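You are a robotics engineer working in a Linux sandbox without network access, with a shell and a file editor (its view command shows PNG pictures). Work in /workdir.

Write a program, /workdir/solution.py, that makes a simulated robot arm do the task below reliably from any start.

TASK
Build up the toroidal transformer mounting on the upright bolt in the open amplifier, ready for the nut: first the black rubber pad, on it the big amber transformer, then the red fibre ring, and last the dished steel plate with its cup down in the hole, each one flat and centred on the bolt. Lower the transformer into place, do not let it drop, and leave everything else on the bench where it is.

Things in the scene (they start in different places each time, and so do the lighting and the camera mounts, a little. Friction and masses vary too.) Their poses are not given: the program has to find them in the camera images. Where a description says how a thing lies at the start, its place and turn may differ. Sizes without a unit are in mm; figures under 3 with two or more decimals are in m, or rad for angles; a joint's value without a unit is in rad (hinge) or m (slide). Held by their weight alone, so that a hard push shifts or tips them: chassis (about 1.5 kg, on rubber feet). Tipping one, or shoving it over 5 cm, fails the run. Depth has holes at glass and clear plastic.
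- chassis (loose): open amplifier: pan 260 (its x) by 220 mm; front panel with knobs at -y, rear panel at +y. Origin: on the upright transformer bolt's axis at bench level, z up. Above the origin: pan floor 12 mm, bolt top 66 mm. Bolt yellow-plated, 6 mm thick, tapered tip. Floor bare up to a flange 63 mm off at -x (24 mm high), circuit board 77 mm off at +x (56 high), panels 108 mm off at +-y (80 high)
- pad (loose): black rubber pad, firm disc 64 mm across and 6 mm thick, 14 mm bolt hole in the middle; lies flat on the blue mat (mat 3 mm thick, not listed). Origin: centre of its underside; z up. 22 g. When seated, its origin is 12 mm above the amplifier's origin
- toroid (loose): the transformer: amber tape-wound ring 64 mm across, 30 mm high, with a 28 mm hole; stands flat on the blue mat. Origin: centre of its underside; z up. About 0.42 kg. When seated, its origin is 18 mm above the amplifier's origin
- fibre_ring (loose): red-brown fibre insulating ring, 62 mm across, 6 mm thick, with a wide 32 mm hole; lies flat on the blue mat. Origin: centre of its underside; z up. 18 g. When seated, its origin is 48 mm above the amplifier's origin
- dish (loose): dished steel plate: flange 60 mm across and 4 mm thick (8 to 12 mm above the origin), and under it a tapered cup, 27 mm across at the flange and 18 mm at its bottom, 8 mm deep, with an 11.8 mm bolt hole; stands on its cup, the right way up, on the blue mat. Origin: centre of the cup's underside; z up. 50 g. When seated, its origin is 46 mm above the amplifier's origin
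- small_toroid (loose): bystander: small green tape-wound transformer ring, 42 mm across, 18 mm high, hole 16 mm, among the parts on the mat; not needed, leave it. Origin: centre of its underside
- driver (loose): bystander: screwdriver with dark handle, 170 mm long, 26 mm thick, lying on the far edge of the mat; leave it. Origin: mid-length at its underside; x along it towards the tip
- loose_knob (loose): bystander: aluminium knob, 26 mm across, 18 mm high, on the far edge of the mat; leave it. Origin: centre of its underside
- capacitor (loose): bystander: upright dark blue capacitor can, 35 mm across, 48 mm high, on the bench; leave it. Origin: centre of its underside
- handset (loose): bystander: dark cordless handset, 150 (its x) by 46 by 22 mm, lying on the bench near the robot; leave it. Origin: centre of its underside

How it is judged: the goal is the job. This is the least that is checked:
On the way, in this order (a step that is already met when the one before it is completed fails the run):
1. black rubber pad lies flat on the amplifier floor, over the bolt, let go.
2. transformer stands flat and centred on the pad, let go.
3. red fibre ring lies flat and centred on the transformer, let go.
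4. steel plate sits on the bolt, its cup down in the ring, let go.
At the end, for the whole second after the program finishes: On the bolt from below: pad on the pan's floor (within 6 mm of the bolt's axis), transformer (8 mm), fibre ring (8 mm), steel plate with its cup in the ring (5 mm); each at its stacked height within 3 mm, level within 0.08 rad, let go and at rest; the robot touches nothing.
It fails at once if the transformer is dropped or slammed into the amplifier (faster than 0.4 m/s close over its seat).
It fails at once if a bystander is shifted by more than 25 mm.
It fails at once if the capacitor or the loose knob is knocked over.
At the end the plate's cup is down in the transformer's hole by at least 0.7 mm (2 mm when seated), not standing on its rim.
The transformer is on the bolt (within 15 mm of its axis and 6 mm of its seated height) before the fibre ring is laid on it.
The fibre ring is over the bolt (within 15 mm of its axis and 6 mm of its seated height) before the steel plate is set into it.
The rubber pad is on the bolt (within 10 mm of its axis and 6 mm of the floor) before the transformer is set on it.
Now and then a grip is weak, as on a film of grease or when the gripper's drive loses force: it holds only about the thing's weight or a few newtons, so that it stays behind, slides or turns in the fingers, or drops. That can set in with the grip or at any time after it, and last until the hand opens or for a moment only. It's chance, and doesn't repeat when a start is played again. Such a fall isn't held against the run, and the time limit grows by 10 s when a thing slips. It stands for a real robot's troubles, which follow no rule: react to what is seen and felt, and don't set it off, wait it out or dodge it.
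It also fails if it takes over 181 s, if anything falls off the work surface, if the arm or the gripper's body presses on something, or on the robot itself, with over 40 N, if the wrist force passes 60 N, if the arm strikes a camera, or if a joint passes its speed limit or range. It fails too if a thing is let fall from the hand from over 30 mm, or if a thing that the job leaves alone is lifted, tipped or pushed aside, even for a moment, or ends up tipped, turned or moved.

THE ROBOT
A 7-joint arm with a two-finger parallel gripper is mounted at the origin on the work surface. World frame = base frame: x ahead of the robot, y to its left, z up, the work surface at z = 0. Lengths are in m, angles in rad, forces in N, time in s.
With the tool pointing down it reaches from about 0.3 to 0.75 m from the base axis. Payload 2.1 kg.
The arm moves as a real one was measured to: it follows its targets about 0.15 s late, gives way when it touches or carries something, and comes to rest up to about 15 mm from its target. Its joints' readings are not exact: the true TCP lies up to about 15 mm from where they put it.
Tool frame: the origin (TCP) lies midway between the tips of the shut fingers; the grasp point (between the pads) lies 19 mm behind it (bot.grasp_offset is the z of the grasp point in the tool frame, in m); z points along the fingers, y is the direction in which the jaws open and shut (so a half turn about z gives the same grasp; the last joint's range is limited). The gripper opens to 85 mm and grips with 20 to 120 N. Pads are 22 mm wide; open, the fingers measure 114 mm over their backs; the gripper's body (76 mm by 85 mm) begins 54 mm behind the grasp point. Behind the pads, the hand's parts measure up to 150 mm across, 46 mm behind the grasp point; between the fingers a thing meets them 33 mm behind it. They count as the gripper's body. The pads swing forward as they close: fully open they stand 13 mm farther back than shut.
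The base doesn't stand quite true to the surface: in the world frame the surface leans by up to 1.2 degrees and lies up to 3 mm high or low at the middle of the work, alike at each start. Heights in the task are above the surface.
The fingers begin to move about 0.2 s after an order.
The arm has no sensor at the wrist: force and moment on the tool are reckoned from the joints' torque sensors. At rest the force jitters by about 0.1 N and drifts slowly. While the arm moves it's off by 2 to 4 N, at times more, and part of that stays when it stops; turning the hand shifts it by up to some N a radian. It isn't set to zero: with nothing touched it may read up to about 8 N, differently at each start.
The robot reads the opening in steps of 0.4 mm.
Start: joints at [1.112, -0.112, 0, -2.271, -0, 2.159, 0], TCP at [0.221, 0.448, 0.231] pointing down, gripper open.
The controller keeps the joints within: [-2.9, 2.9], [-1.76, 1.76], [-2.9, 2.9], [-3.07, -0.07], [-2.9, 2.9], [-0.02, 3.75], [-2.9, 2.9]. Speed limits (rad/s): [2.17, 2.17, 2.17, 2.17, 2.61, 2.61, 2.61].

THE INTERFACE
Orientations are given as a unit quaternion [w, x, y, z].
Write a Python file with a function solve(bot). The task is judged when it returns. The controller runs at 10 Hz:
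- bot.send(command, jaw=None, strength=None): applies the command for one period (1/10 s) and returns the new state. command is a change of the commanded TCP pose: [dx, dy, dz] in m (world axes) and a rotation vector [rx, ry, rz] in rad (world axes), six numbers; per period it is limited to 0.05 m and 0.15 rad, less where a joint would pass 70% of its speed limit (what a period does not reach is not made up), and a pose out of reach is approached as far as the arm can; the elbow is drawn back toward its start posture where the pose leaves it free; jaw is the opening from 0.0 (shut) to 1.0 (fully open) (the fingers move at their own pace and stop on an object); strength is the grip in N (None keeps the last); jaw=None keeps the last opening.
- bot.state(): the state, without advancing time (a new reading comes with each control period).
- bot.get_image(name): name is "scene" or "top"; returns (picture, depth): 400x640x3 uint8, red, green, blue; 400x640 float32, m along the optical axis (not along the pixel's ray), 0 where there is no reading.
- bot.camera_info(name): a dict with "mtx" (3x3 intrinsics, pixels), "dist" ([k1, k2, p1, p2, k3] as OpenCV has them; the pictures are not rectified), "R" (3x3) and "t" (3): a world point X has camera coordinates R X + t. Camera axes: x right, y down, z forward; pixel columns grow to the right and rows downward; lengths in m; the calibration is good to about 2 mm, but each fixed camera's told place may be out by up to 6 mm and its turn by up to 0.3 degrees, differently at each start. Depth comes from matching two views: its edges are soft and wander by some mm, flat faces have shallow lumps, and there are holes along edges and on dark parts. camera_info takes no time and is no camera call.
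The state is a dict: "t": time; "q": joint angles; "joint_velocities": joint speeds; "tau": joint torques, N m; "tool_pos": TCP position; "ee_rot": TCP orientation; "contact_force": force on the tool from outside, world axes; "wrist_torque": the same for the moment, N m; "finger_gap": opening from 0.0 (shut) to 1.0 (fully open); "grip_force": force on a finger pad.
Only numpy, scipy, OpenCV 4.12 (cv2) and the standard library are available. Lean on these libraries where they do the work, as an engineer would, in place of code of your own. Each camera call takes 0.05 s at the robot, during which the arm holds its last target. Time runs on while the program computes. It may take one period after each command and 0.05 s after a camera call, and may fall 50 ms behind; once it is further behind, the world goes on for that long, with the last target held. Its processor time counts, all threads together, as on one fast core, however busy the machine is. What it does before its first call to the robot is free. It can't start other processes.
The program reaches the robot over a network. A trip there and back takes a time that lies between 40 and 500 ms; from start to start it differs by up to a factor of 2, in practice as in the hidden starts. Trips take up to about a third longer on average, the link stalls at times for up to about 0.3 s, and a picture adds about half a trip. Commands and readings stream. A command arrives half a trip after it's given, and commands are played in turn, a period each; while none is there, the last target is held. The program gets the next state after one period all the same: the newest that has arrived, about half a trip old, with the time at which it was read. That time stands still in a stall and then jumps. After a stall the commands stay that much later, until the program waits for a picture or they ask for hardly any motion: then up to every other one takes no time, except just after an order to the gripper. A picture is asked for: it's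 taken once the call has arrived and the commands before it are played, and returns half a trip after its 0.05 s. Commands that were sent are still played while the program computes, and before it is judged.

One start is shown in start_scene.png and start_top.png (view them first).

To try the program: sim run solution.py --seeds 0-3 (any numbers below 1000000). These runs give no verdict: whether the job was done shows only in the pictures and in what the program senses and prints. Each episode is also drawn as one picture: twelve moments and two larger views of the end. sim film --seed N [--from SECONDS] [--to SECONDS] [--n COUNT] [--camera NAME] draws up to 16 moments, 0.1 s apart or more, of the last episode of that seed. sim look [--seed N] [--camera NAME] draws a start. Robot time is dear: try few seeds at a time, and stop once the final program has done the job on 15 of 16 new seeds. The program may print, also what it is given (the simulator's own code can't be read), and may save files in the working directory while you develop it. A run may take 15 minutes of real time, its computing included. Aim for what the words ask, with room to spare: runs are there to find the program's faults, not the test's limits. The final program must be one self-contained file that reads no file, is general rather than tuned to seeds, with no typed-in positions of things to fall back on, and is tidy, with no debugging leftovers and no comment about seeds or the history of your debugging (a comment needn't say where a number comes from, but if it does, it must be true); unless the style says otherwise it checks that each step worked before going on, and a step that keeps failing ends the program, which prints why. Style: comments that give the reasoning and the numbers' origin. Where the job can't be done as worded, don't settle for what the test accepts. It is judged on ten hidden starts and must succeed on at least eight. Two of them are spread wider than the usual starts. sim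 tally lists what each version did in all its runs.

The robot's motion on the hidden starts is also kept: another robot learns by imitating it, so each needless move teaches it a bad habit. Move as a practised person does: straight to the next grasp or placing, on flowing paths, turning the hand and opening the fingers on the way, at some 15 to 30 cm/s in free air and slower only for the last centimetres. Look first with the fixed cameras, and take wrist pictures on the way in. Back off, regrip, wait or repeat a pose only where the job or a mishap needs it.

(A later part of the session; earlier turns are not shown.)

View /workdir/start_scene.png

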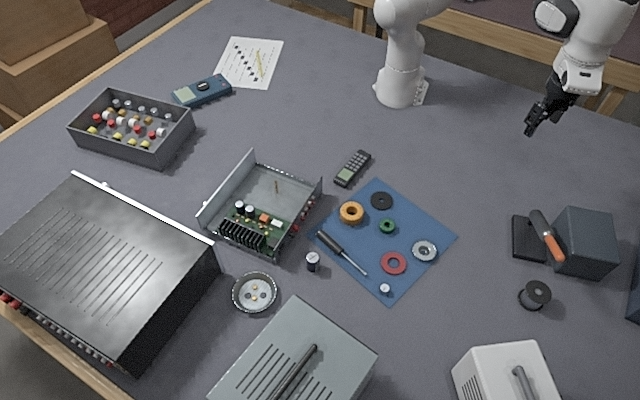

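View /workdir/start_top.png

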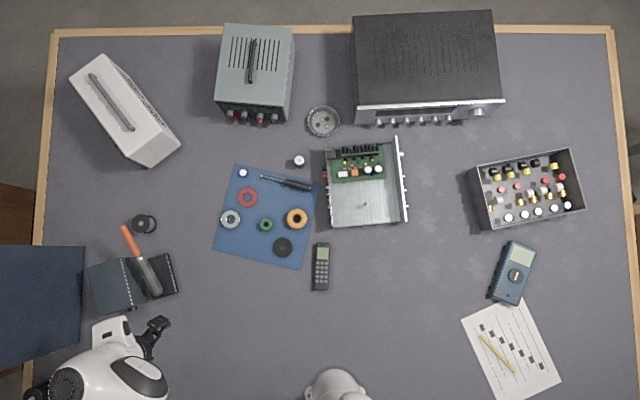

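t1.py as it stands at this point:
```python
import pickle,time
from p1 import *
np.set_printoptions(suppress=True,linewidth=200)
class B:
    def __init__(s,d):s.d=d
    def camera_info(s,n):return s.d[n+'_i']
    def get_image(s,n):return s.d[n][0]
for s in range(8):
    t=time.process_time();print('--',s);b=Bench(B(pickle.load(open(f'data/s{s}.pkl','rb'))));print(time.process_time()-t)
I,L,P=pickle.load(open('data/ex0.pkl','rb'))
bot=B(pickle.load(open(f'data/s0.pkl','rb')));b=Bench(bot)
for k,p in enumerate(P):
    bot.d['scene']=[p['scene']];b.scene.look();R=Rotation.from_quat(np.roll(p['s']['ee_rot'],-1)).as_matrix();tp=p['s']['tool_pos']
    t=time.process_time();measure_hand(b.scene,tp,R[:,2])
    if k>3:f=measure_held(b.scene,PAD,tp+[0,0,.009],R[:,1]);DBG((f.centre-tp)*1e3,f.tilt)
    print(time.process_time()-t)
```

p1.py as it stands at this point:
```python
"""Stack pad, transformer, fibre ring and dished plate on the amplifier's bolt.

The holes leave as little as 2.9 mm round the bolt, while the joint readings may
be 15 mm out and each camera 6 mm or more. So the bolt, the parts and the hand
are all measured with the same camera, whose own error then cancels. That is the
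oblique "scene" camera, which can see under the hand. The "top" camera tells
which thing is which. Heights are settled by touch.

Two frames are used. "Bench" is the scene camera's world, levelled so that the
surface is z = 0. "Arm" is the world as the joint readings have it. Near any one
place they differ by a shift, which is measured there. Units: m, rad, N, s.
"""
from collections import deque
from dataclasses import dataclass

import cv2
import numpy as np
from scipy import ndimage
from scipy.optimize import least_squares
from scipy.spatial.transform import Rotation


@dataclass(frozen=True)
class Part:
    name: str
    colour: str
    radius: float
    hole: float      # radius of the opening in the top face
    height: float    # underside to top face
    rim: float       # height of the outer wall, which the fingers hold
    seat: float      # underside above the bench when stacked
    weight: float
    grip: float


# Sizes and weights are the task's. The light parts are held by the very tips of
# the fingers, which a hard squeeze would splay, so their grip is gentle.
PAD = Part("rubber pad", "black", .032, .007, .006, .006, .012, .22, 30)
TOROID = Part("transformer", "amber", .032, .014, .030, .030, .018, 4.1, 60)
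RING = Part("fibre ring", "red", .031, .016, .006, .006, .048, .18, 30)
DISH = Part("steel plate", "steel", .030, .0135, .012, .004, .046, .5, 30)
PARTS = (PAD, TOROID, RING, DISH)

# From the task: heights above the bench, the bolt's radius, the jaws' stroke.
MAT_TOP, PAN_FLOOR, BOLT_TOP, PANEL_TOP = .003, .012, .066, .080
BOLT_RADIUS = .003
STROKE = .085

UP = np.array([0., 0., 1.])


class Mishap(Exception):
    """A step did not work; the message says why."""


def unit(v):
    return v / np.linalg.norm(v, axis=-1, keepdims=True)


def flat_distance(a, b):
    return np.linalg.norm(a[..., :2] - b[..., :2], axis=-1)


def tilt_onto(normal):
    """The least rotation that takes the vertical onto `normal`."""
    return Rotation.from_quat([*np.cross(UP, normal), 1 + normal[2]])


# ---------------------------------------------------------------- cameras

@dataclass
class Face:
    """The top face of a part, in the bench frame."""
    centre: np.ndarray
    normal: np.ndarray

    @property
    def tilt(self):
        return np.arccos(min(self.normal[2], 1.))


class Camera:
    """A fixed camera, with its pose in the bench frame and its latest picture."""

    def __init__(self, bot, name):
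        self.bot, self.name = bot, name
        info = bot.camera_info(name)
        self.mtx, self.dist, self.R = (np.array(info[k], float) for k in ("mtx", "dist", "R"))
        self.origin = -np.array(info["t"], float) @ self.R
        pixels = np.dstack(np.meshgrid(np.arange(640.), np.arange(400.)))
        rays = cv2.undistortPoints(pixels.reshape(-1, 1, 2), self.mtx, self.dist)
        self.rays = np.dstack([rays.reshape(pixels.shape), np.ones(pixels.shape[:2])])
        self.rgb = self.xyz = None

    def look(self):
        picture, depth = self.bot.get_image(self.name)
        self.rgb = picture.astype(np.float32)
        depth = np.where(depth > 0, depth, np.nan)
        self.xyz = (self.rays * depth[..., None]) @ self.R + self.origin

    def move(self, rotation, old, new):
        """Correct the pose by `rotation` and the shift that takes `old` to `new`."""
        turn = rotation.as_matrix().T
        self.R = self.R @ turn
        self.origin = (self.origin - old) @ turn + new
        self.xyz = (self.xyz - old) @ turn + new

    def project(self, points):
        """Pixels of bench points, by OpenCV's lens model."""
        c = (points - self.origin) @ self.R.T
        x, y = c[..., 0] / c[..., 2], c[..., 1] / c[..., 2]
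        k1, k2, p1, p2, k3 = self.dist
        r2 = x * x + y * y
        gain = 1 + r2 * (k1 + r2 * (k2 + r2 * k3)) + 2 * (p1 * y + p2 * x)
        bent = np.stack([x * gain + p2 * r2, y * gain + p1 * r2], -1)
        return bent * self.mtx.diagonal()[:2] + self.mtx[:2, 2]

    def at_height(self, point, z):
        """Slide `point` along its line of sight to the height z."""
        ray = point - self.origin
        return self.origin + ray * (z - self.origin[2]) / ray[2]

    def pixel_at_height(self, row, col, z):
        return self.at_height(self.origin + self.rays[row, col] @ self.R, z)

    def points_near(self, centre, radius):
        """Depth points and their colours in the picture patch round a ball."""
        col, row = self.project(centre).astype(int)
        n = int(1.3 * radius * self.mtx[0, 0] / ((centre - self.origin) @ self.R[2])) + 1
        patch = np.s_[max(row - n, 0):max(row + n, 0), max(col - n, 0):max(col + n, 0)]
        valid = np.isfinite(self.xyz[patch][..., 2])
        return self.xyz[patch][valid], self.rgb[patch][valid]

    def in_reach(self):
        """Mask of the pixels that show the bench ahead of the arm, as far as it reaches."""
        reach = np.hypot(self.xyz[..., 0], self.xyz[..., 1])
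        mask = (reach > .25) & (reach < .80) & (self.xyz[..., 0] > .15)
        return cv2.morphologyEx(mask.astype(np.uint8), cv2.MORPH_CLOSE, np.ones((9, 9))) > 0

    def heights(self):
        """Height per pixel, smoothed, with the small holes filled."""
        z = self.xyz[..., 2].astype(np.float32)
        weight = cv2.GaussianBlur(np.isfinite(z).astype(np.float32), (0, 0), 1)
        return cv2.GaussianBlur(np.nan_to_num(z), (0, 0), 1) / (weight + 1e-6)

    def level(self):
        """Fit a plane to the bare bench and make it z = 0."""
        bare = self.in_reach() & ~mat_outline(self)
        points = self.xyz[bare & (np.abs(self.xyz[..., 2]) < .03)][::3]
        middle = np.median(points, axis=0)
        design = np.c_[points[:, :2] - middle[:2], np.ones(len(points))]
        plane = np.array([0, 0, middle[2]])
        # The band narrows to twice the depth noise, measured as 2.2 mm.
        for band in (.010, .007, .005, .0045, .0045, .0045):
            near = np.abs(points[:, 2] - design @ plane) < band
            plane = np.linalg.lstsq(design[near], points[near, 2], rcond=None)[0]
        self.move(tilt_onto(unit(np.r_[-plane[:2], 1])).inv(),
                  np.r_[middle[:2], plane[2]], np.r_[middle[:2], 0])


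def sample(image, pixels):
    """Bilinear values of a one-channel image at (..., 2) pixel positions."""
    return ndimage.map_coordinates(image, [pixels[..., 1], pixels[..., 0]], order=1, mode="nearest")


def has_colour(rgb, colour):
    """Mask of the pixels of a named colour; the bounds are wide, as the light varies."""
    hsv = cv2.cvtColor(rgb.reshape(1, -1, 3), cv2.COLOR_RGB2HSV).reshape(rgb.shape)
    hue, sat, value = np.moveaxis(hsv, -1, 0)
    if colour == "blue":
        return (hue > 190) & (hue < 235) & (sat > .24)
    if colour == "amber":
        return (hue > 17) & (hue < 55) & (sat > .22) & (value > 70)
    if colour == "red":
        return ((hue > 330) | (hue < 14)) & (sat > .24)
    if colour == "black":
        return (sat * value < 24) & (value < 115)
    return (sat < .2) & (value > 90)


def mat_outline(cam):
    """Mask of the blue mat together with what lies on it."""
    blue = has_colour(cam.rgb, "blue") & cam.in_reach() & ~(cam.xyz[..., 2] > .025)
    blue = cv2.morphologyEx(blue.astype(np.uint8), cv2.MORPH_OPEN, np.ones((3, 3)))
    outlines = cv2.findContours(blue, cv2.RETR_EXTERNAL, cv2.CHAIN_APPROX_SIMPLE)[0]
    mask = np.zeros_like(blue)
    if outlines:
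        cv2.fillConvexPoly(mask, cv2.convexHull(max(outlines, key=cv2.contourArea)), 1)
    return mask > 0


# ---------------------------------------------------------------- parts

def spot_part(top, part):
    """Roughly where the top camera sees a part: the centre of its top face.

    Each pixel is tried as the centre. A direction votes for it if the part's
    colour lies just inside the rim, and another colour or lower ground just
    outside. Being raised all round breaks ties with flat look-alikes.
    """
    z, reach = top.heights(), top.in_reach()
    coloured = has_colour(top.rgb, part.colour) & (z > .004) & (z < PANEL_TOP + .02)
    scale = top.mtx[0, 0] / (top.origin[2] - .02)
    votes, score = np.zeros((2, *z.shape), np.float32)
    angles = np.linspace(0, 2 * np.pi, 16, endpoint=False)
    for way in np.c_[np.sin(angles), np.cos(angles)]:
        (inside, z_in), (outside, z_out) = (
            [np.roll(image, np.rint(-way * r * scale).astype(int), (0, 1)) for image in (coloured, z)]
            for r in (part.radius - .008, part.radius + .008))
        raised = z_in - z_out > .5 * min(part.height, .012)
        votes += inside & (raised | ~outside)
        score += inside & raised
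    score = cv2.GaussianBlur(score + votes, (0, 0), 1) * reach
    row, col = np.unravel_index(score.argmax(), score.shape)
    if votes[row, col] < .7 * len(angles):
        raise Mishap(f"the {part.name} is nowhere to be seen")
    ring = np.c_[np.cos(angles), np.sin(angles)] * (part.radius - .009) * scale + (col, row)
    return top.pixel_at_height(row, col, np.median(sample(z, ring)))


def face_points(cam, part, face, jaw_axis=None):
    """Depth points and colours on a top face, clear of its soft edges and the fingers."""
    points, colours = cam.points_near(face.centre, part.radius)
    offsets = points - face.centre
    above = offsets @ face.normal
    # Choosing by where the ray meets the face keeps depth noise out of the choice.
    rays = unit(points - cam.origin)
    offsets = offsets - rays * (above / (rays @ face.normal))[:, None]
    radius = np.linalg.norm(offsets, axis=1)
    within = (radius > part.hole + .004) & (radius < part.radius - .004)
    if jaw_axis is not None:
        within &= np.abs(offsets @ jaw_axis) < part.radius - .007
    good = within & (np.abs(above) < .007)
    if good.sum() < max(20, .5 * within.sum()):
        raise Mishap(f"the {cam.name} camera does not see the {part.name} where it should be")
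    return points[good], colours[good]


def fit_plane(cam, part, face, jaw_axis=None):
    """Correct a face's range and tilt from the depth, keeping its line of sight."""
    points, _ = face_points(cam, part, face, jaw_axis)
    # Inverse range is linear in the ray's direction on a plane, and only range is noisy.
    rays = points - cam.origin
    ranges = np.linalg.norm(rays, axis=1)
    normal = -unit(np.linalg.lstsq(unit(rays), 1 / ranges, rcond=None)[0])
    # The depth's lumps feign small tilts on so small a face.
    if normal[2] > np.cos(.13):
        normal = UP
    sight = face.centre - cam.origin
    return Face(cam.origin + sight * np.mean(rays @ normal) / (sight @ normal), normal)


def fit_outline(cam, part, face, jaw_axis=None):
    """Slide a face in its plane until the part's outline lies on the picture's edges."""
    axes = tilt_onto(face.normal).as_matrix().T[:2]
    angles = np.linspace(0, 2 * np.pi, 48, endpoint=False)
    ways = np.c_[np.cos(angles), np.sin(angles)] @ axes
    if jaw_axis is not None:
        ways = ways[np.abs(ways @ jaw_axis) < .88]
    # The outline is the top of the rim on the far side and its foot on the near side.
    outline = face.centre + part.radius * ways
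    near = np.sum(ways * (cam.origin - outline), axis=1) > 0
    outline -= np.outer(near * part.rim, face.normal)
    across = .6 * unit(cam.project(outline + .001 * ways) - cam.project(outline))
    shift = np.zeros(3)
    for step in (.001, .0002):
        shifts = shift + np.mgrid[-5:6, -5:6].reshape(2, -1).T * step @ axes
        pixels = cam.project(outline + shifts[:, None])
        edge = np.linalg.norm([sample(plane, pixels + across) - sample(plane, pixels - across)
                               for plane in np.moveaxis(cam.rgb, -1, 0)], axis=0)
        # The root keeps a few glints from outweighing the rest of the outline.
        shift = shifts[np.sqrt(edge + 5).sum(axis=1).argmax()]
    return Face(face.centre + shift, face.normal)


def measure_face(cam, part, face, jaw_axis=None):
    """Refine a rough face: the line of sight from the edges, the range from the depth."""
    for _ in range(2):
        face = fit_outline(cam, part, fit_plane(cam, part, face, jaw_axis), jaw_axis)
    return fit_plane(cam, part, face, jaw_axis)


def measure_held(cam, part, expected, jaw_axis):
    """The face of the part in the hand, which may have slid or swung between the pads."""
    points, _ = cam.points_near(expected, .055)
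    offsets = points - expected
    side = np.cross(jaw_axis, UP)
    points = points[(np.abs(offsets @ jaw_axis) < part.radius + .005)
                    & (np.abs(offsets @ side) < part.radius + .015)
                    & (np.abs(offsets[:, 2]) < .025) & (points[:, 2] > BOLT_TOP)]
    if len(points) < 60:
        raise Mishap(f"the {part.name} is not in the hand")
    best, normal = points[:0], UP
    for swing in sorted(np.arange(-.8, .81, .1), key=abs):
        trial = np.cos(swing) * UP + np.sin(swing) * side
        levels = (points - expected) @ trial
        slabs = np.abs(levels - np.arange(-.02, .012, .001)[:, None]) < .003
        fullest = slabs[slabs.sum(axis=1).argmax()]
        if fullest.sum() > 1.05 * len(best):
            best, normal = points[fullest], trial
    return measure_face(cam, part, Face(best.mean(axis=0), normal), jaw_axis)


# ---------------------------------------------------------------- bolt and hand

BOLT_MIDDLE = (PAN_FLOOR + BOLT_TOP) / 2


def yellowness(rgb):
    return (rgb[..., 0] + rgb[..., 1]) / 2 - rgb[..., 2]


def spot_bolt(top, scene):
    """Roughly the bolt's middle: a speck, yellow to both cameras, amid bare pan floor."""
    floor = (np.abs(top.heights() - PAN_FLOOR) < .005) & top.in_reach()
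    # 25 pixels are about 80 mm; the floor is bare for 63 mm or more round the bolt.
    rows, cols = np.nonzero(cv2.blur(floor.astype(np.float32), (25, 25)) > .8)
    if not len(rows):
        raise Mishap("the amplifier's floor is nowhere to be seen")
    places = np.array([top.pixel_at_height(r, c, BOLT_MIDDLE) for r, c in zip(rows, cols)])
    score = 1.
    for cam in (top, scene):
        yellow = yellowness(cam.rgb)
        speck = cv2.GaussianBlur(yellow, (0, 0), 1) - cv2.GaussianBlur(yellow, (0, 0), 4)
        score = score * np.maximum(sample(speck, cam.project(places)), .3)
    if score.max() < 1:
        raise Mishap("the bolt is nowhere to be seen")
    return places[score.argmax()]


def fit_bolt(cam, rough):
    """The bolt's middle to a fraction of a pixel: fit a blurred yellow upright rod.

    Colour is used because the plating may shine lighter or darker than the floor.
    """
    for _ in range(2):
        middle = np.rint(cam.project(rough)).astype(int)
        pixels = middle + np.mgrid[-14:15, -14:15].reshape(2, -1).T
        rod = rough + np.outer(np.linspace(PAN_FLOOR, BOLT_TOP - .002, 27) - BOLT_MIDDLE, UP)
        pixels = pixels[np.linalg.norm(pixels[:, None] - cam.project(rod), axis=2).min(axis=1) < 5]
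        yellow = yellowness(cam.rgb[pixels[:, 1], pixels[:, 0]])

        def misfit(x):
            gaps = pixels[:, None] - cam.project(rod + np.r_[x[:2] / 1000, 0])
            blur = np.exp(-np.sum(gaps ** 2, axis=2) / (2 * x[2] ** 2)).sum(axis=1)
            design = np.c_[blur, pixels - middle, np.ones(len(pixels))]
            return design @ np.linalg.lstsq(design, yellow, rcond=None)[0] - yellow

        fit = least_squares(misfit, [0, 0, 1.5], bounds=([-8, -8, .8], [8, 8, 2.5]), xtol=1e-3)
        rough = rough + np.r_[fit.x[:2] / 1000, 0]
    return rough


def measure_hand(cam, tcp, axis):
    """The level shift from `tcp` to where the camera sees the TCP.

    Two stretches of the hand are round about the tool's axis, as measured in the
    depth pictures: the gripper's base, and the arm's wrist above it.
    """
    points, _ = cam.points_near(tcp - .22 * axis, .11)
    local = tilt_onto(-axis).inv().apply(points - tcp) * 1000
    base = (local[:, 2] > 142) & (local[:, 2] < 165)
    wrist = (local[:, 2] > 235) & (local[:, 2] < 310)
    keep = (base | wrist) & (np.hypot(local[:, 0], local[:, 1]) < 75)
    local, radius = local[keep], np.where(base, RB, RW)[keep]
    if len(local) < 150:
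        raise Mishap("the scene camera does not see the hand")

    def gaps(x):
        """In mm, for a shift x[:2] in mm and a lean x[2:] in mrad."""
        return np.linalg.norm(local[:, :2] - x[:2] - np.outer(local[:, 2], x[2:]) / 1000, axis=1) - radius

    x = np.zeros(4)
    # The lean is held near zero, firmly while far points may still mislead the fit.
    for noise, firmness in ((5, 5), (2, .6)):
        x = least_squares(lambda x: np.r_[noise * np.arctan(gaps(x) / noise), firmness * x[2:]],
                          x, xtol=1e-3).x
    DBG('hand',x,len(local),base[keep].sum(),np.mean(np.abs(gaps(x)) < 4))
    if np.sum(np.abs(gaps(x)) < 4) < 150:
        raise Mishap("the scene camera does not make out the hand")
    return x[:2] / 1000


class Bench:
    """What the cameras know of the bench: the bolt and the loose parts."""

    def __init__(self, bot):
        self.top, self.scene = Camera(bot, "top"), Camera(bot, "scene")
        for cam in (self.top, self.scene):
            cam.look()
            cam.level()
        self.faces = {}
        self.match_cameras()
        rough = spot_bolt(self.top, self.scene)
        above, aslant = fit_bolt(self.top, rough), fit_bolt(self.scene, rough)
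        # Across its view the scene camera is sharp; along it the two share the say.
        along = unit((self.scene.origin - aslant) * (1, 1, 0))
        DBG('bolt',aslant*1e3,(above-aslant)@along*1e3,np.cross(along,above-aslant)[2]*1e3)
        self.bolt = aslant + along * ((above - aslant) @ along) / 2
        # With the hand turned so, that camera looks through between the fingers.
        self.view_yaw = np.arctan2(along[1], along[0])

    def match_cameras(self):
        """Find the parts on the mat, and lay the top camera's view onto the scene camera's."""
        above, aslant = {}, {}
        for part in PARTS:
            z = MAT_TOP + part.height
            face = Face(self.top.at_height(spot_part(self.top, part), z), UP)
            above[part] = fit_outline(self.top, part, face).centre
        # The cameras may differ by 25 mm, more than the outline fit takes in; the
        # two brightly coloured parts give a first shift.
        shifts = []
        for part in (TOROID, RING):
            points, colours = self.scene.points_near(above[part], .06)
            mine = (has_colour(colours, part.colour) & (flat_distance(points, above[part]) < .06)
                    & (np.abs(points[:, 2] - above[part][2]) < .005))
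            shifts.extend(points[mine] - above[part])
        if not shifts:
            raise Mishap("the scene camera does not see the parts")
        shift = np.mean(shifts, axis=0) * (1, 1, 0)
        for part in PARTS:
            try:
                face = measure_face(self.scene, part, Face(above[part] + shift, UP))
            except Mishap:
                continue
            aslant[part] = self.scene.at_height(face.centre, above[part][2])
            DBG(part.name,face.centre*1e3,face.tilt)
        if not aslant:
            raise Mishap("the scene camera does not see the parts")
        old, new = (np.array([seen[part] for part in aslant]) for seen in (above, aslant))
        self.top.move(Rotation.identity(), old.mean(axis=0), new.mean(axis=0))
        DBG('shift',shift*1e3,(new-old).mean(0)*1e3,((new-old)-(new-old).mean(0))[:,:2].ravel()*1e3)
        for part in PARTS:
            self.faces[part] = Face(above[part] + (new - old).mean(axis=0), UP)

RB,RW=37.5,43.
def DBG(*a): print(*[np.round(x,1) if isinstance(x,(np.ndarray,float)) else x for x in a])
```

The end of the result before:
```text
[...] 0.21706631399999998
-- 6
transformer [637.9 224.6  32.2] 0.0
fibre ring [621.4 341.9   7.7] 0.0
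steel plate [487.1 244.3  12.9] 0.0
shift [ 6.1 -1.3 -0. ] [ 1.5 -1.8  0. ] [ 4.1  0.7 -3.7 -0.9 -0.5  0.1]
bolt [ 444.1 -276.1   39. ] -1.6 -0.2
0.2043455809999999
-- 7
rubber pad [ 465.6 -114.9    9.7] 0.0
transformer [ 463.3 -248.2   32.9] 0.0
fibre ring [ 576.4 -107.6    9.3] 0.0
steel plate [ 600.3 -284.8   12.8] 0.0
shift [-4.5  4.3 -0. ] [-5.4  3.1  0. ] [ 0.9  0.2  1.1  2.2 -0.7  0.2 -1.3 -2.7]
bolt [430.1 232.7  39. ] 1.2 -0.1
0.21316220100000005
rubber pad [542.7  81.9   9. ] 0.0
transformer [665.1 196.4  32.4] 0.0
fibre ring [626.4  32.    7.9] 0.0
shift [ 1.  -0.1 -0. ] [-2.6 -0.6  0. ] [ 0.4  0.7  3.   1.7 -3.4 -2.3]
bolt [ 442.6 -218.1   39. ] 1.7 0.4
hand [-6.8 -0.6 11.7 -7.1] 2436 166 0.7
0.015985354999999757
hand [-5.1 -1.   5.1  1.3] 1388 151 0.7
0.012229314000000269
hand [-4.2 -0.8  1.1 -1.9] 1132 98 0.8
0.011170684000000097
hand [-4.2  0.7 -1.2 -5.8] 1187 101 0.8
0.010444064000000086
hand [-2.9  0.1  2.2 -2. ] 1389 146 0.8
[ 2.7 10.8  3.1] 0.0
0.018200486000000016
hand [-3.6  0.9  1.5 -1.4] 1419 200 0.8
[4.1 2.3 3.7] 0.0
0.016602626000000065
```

```bash
cd /workdir; cat > t2.py <<'E'
import pickle,time
from p1 import *
import p1;p1.DBG=lambda *a:0
class B:
    def __init__(s,d):s.d=d
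    def camera_info(s,n):return s.d[n+'_i']
    def get_image(s,n):return s.d[n][0]
def draw(cam,part,f,n=40,k=6):
    u=cam.project(f.centre).round();im=cv2.resize(cv2.getRectSubPix(cam.rgb.astype('u1')[...,::-1].copy(),(n+1,n+1),tuple(u))[:n,:n],None,fx=k,fy=k,interpolation=cv2.INTER_CUBIC)
    a=np.linspace(0,6.283,32);w=np.c_[np.cos(a),np.sin(a)]@tilt_onto(f.normal).as_matrix().T[:2]
    for r,z,c in((part.radius,0,(0,255,0)),(part.hole,0,(0,255,0)),(part.radius,part.rim,(0,255,255))):
        for p in (cam.project(f.centre+r*w-z*f.normal)-u+n/2+.5)*k-.5:cv2.circle(im,tuple(p.round().astype(int).tolist()),1,c,-1)
    return im
if __name__=='__main__':
  cols=[]
  for s in range(8):
    b=Bench(B(pickle.load(open(f'data/s{s}.pkl','rb'))));col=[]
    for p in PARTS:
        f=b.faces[p];col.append(draw(b.top,p,f))
        try:f=measure_face(b.scene,p,f)
        except Mishap as e:print(s,e)
        col.append(draw(b.scene,p,f))
    cols.append(np.vstack(col))
  cv2.imwrite('o.png',np.hstack(cols))
E
python3 t2.py
```

View /workdir/o.png

```text
0 the scene camera does not see the steel plate where it should be
1 the scene camera does not see the rubber pad where it should be
2 the scene camera does not see the steel plate where it should be
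4 the scene camera does not see the rubber pad where it should be
5 the scene camera does not see the steel plate where it should be
6 the scene camera does not see the rubber pad where it should be
```

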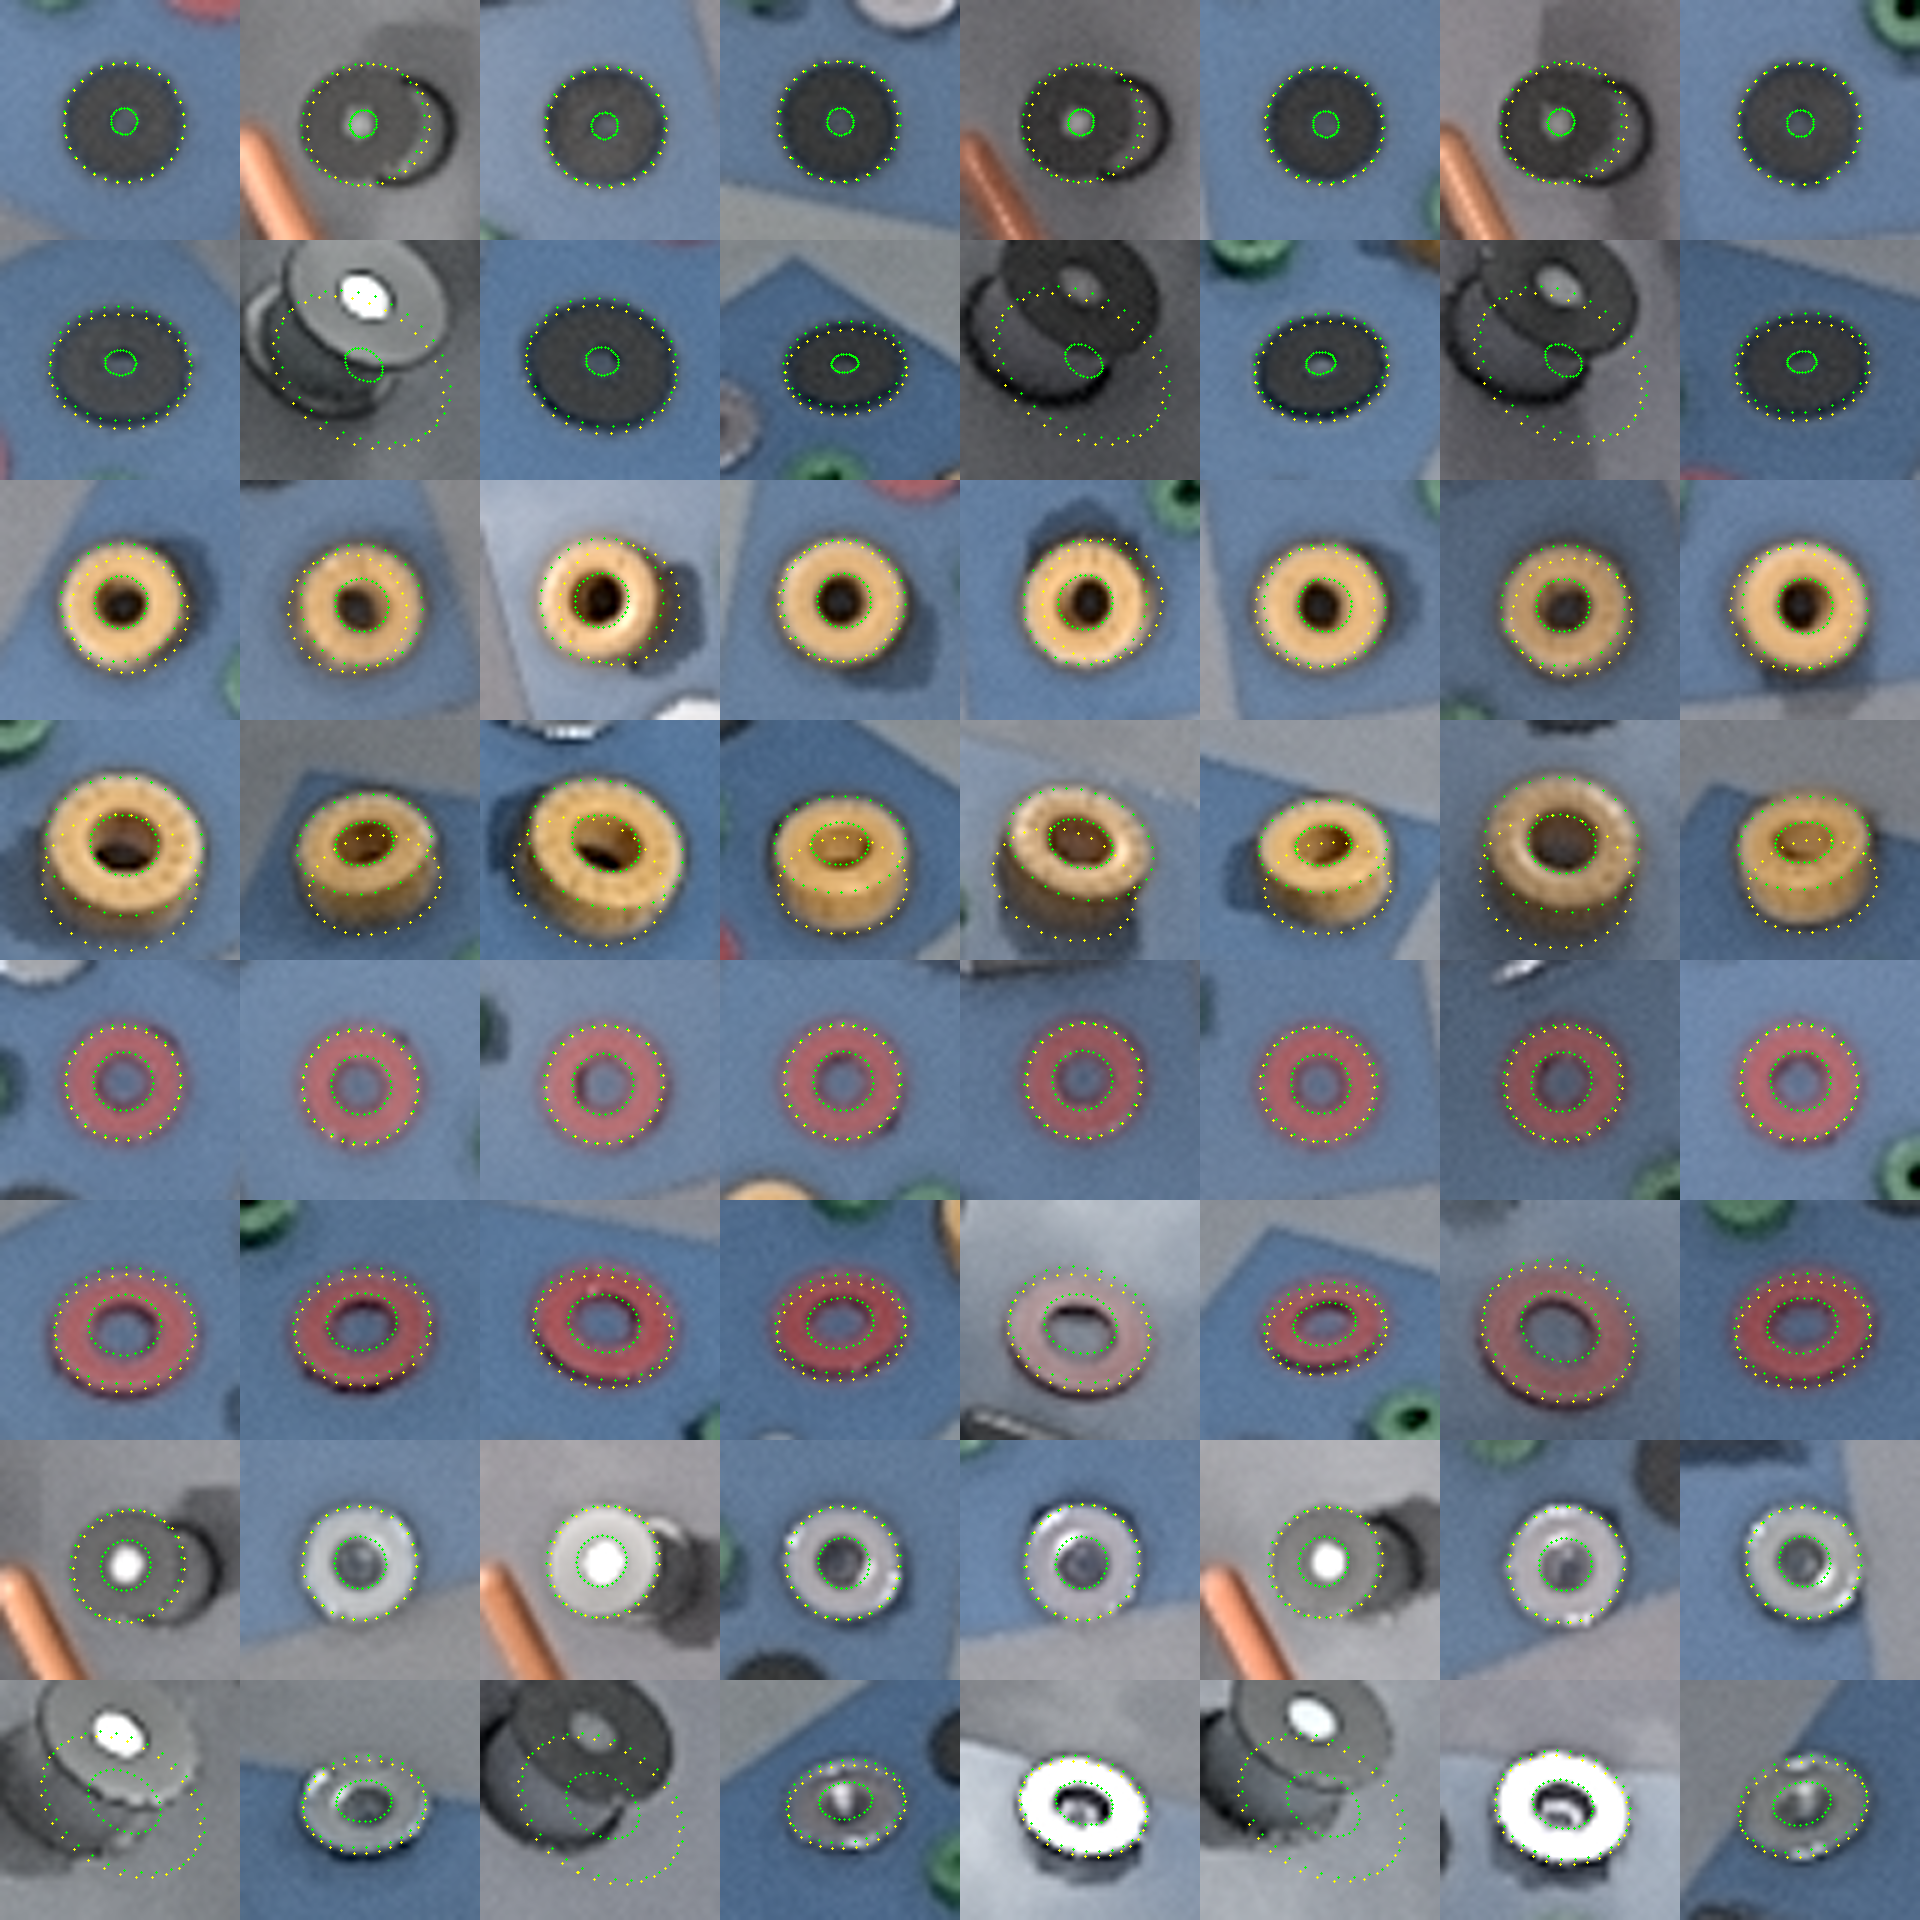

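```bash
cd /workdir; cat > ed.py <<'E'
def sub(f,*pairs):
    s=open(f).read()
    for a,b in zip(pairs[::2],pairs[1::2]):
        if isinstance(a,tuple):
            i=s.index(a[0]);j=s.index(a[1],i);s=s[:i]+b+s[j:]
        else:
            assert s.count(a)==1,(s.count(a),a);s=s.replace(a,b)
    open(f,'w').write(s)
E
cat > e1.py <<'E'
from ed import sub
sub('p1.py',
'    grip: float\n','    grip: float\n    blunt: float = 0.  # how far rounded edges lie inside the sharp corners\n',
'.018, 4.1, 60)','.018, 4.1, 60, .0015)',
'def spot_part(top, part):','def spot_part(top, part, region):',
'z, reach = top.heights(), top.in_reach()','z = top.heights()',
'(0, 0), 1) * reach','(0, 0), 1) * region',
('    # The outline is the top of the rim','    across = '),'''    sight = cam.origin - face.centre
    slant = ways @ sight / (face.normal @ sight)  # positive on the camera's side
    outer, inner = part.radius - part.blunt, part.hole + part.blunt
    everywhere = np.ones(len(ways), bool)
    # Circles as (radius, depth under the face, visible stretch). A rounded edge
    # shows only where the surface turns out of sight.
    circles = [(outer, part.blunt, slant < .2 if part.blunt else everywhere),
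               (inner, part.blunt, slant > -.2 if part.blunt else everywhere),
               (outer, part.rim - part.blunt, slant > .2)]
    if part in (PAD, RING):
        circles.append((inner, part.rim, slant < -.4))
    outline = np.vstack([face.centre + r * ways[seen] - down * face.normal for r, down, seen in circles])
    lengths = np.concatenate([np.full(seen.sum(), r) for r, _, seen in circles])
    ways = np.vstack([ways[seen] for _, _, seen in circles])
''',
'np.sqrt(edge + 5).sum(axis=1).argmax()','np.argmax(np.sqrt(edge + 5) @ lengths)',
'spot_part(self.top, part), z)','spot_part(self.top, part, mat), z)',
'        above, aslant = {}, {}\n','        above, aslant, mat = {}, {}, mat_outline(self.top)\n')
E
python3 e1.py; python3 t1.py; python3 t2.py
cat > t3.py <<'E'
from t2 import *
np.set_printoptions(suppress=True,linewidth=200,precision=2)
# dense registration experiment
for s in range(8):
    b=Bench(B(pickle.load(open(f'data/s{s}.pkl','rb'))));top,sc=b.top,b.scene
    t=time.process_time()
    z=top.heights();rough=cv2.morphologyEx(z,cv2.MORPH_GRADIENT,np.ones((5,5)))
    m=top.in_reach()&(z<.035)&(rough<.016)
    def feat(c,sg):
        f=c.rgb/(c.rgb.sum(2,keepdims=True)+60);f=cv2.GaussianBlur(f,(0,0),sg)-cv2.GaussianBlur(f,(0,0),2.5*sg);return f
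    F=feat(top,1.2);m&=np.linalg.norm(F,axis=2)>.006
    r=top.rays[m]@top.R;X=top.origin+r*((z[m]-top.origin[2])/r[:,2])[:,None]
    vis=abs(sample(sc.heights(),sc.project(X))-X[:,2])<.008;X=X[vis];F=F[m][vis];G=feat(sc,1.2);c=X.mean(0)
    T=lambda x,X:Rotation.from_rotvec([0,0,x[2]/1e3]).apply(X-c)+c+np.r_[x[:2]/1e3,0]
    fit=least_squares(lambda x:np.concatenate([sample(G[...,k],sc.project(T(x,X)))-F[:,k] for k in range(3)])*100,np.ones(3)*.5,diff_step=.2,loss='soft_l1')
    a=T(fit.x,fit_bolt(top,b.bolt));d=fit_bolt(sc,b.bolt);al=unit((sc.origin-d)*(1,1,0))
    pts,_=sc.points_near(d,.06);pts=pts[(flat_distance(pts,d)<.05)&(flat_distance(pts,d)>.015)]
    print(s,len(X),fit.x,(a-d)@al*1e3,np.cross(al,a-d)[2]*1e3,np.median(pts[:,2])*1e3,time.process_time()-t,[round(fit_plane(top,p,b.faces[p]).centre[2]*1e3,1) for p in PARTS])
E
python3 t3.py
```

View /workdir/o.png

```text
-- 0
rubber pad [544.2  82.8   9. ] 0.0
transformer [661.8 195.2  32.2] 0.0
fibre ring [630.5  34.5   8.6] 0.0
steel plate [712.9  81.   14.4] 0.0
shift [ 0.7 -0.4 -0. ] [-2.   0.2 -0. ] [ 1.6  1.2 -1.9 -1.   0.3 -0.6  0.1  0.4]
bolt [ 442.6 -218.1   39. ] 2.6 0.6
0.25113825599999995
-- 1
rubber pad [ 671.6 -191.6    8.5] 0.0
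transformer [ 571.  -242.6   31.5] 0.0
fibre ring [631.  -62.5   8.2] 0.0
steel plate [ 489.2 -113.8   12. ] 0.0
shift [10.5 -5.3 -0. ] [ 6.4 -6.5  0. ] [ 1.9  0.8 -1.9  0.2  0.7 -0.6 -0.7 -0.4]
bolt [570.2 327.9  39. ] 2.5 0.5
0.24553990300000006
-- 2
0 7403 [-2.52 -1.41  3.26] 0.09107140568665317 0.42404883993984355 12.507419016681398 0.31577986199999986 [np.float64(8.9), np.float64(31.6), np.float64(8.0), np.float64(13.5)]
1 6754 [-2.67 -1.3   1.29] -0.8296404565726229 -0.4064444977520949 11.526828024042427 0.31271057199999985 [np.float64(8.5), np.float64(32.1), np.float64(8.0), np.float64(12.7)]
Traceback (most recent call last):
  File "/workdir/t1.py", line 9, in <module>
    t=time.process_time();print('--',s);b=Bench(B(pickle.load(open(f'data/s{s}.pkl','rb'))));print(time.process_time()-t)
                                          ~~~~~^^^^^^^^^^^^^^^^^^^^^^^^^^^^^^^^^^^^^^^^^^^^^
  File "/workdir/p1.py", line 404, in __init__
    self.match_cameras()
    ~~~~~~~~~~~~~~~~~~^^
  File "/workdir/p1.py", line 419, in match_cameras
    face = Face(self.top.at_height(spot_part(self.top, part, mat), z), UP)
                                   ~~~~~~~~~^^^^^^^^^^^^^^^^^^^^^
  File "/workdir/p1.py", line 217, in spot_part
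    raise Mishap(f"the {part.name} is nowhere to be seen")
p1.Mishap: the transformer is nowhere to be seen
Traceback (most recent call last):
  File "/workdir/t2.py", line 17, in <module>
    b=Bench(B(pickle.load(open(f'data/s{s}.pkl','rb'))));col=[]
  File "/workdir/p1.py", line 404, in __init__
    self.match_cameras()
    ~~~~~~~~~~~~~~~~~~^^
  File "/workdir/p1.py", line 419, in match_cameras
    face = Face(self.top.at_height(spot_part(self.top, part, mat), z), UP)
                                   ~~~~~~~~~^^^^^^^^^^^^^^^^^^^^^
  File "/workdir/p1.py", line 217, in spot_part
    raise Mishap(f"the {part.name} is nowhere to be seen")
p1.Mishap: the transformer is nowhere to be seen
Traceback (most recent call last):
  File "/workdir/t3.py", line 5, in <module>
    b=Bench(B(pickle.load(open(f'data/s{s}.pkl','rb'))));top,sc=b.top,b.scene
  File "/workdir/p1.py", line 404, in __init__
    self.match_cameras()
    ~~~~~~~~~~~~~~~~~~^^
  File "/workdir/p1.py", line 419, in match_cameras
    face = Face(self.top.at_height(spot_part(self.top, part, mat), z), UP)
                                   ~~~~~~~~~^^^^^^^^^^^^^^^^^^^^^
  File "/workdir/p1.py", line 217, in spot_part
    raise Mishap(f"the {part.name} is nowhere to be seen")
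p1.Mishap: the transformer is nowhere to be seen
```

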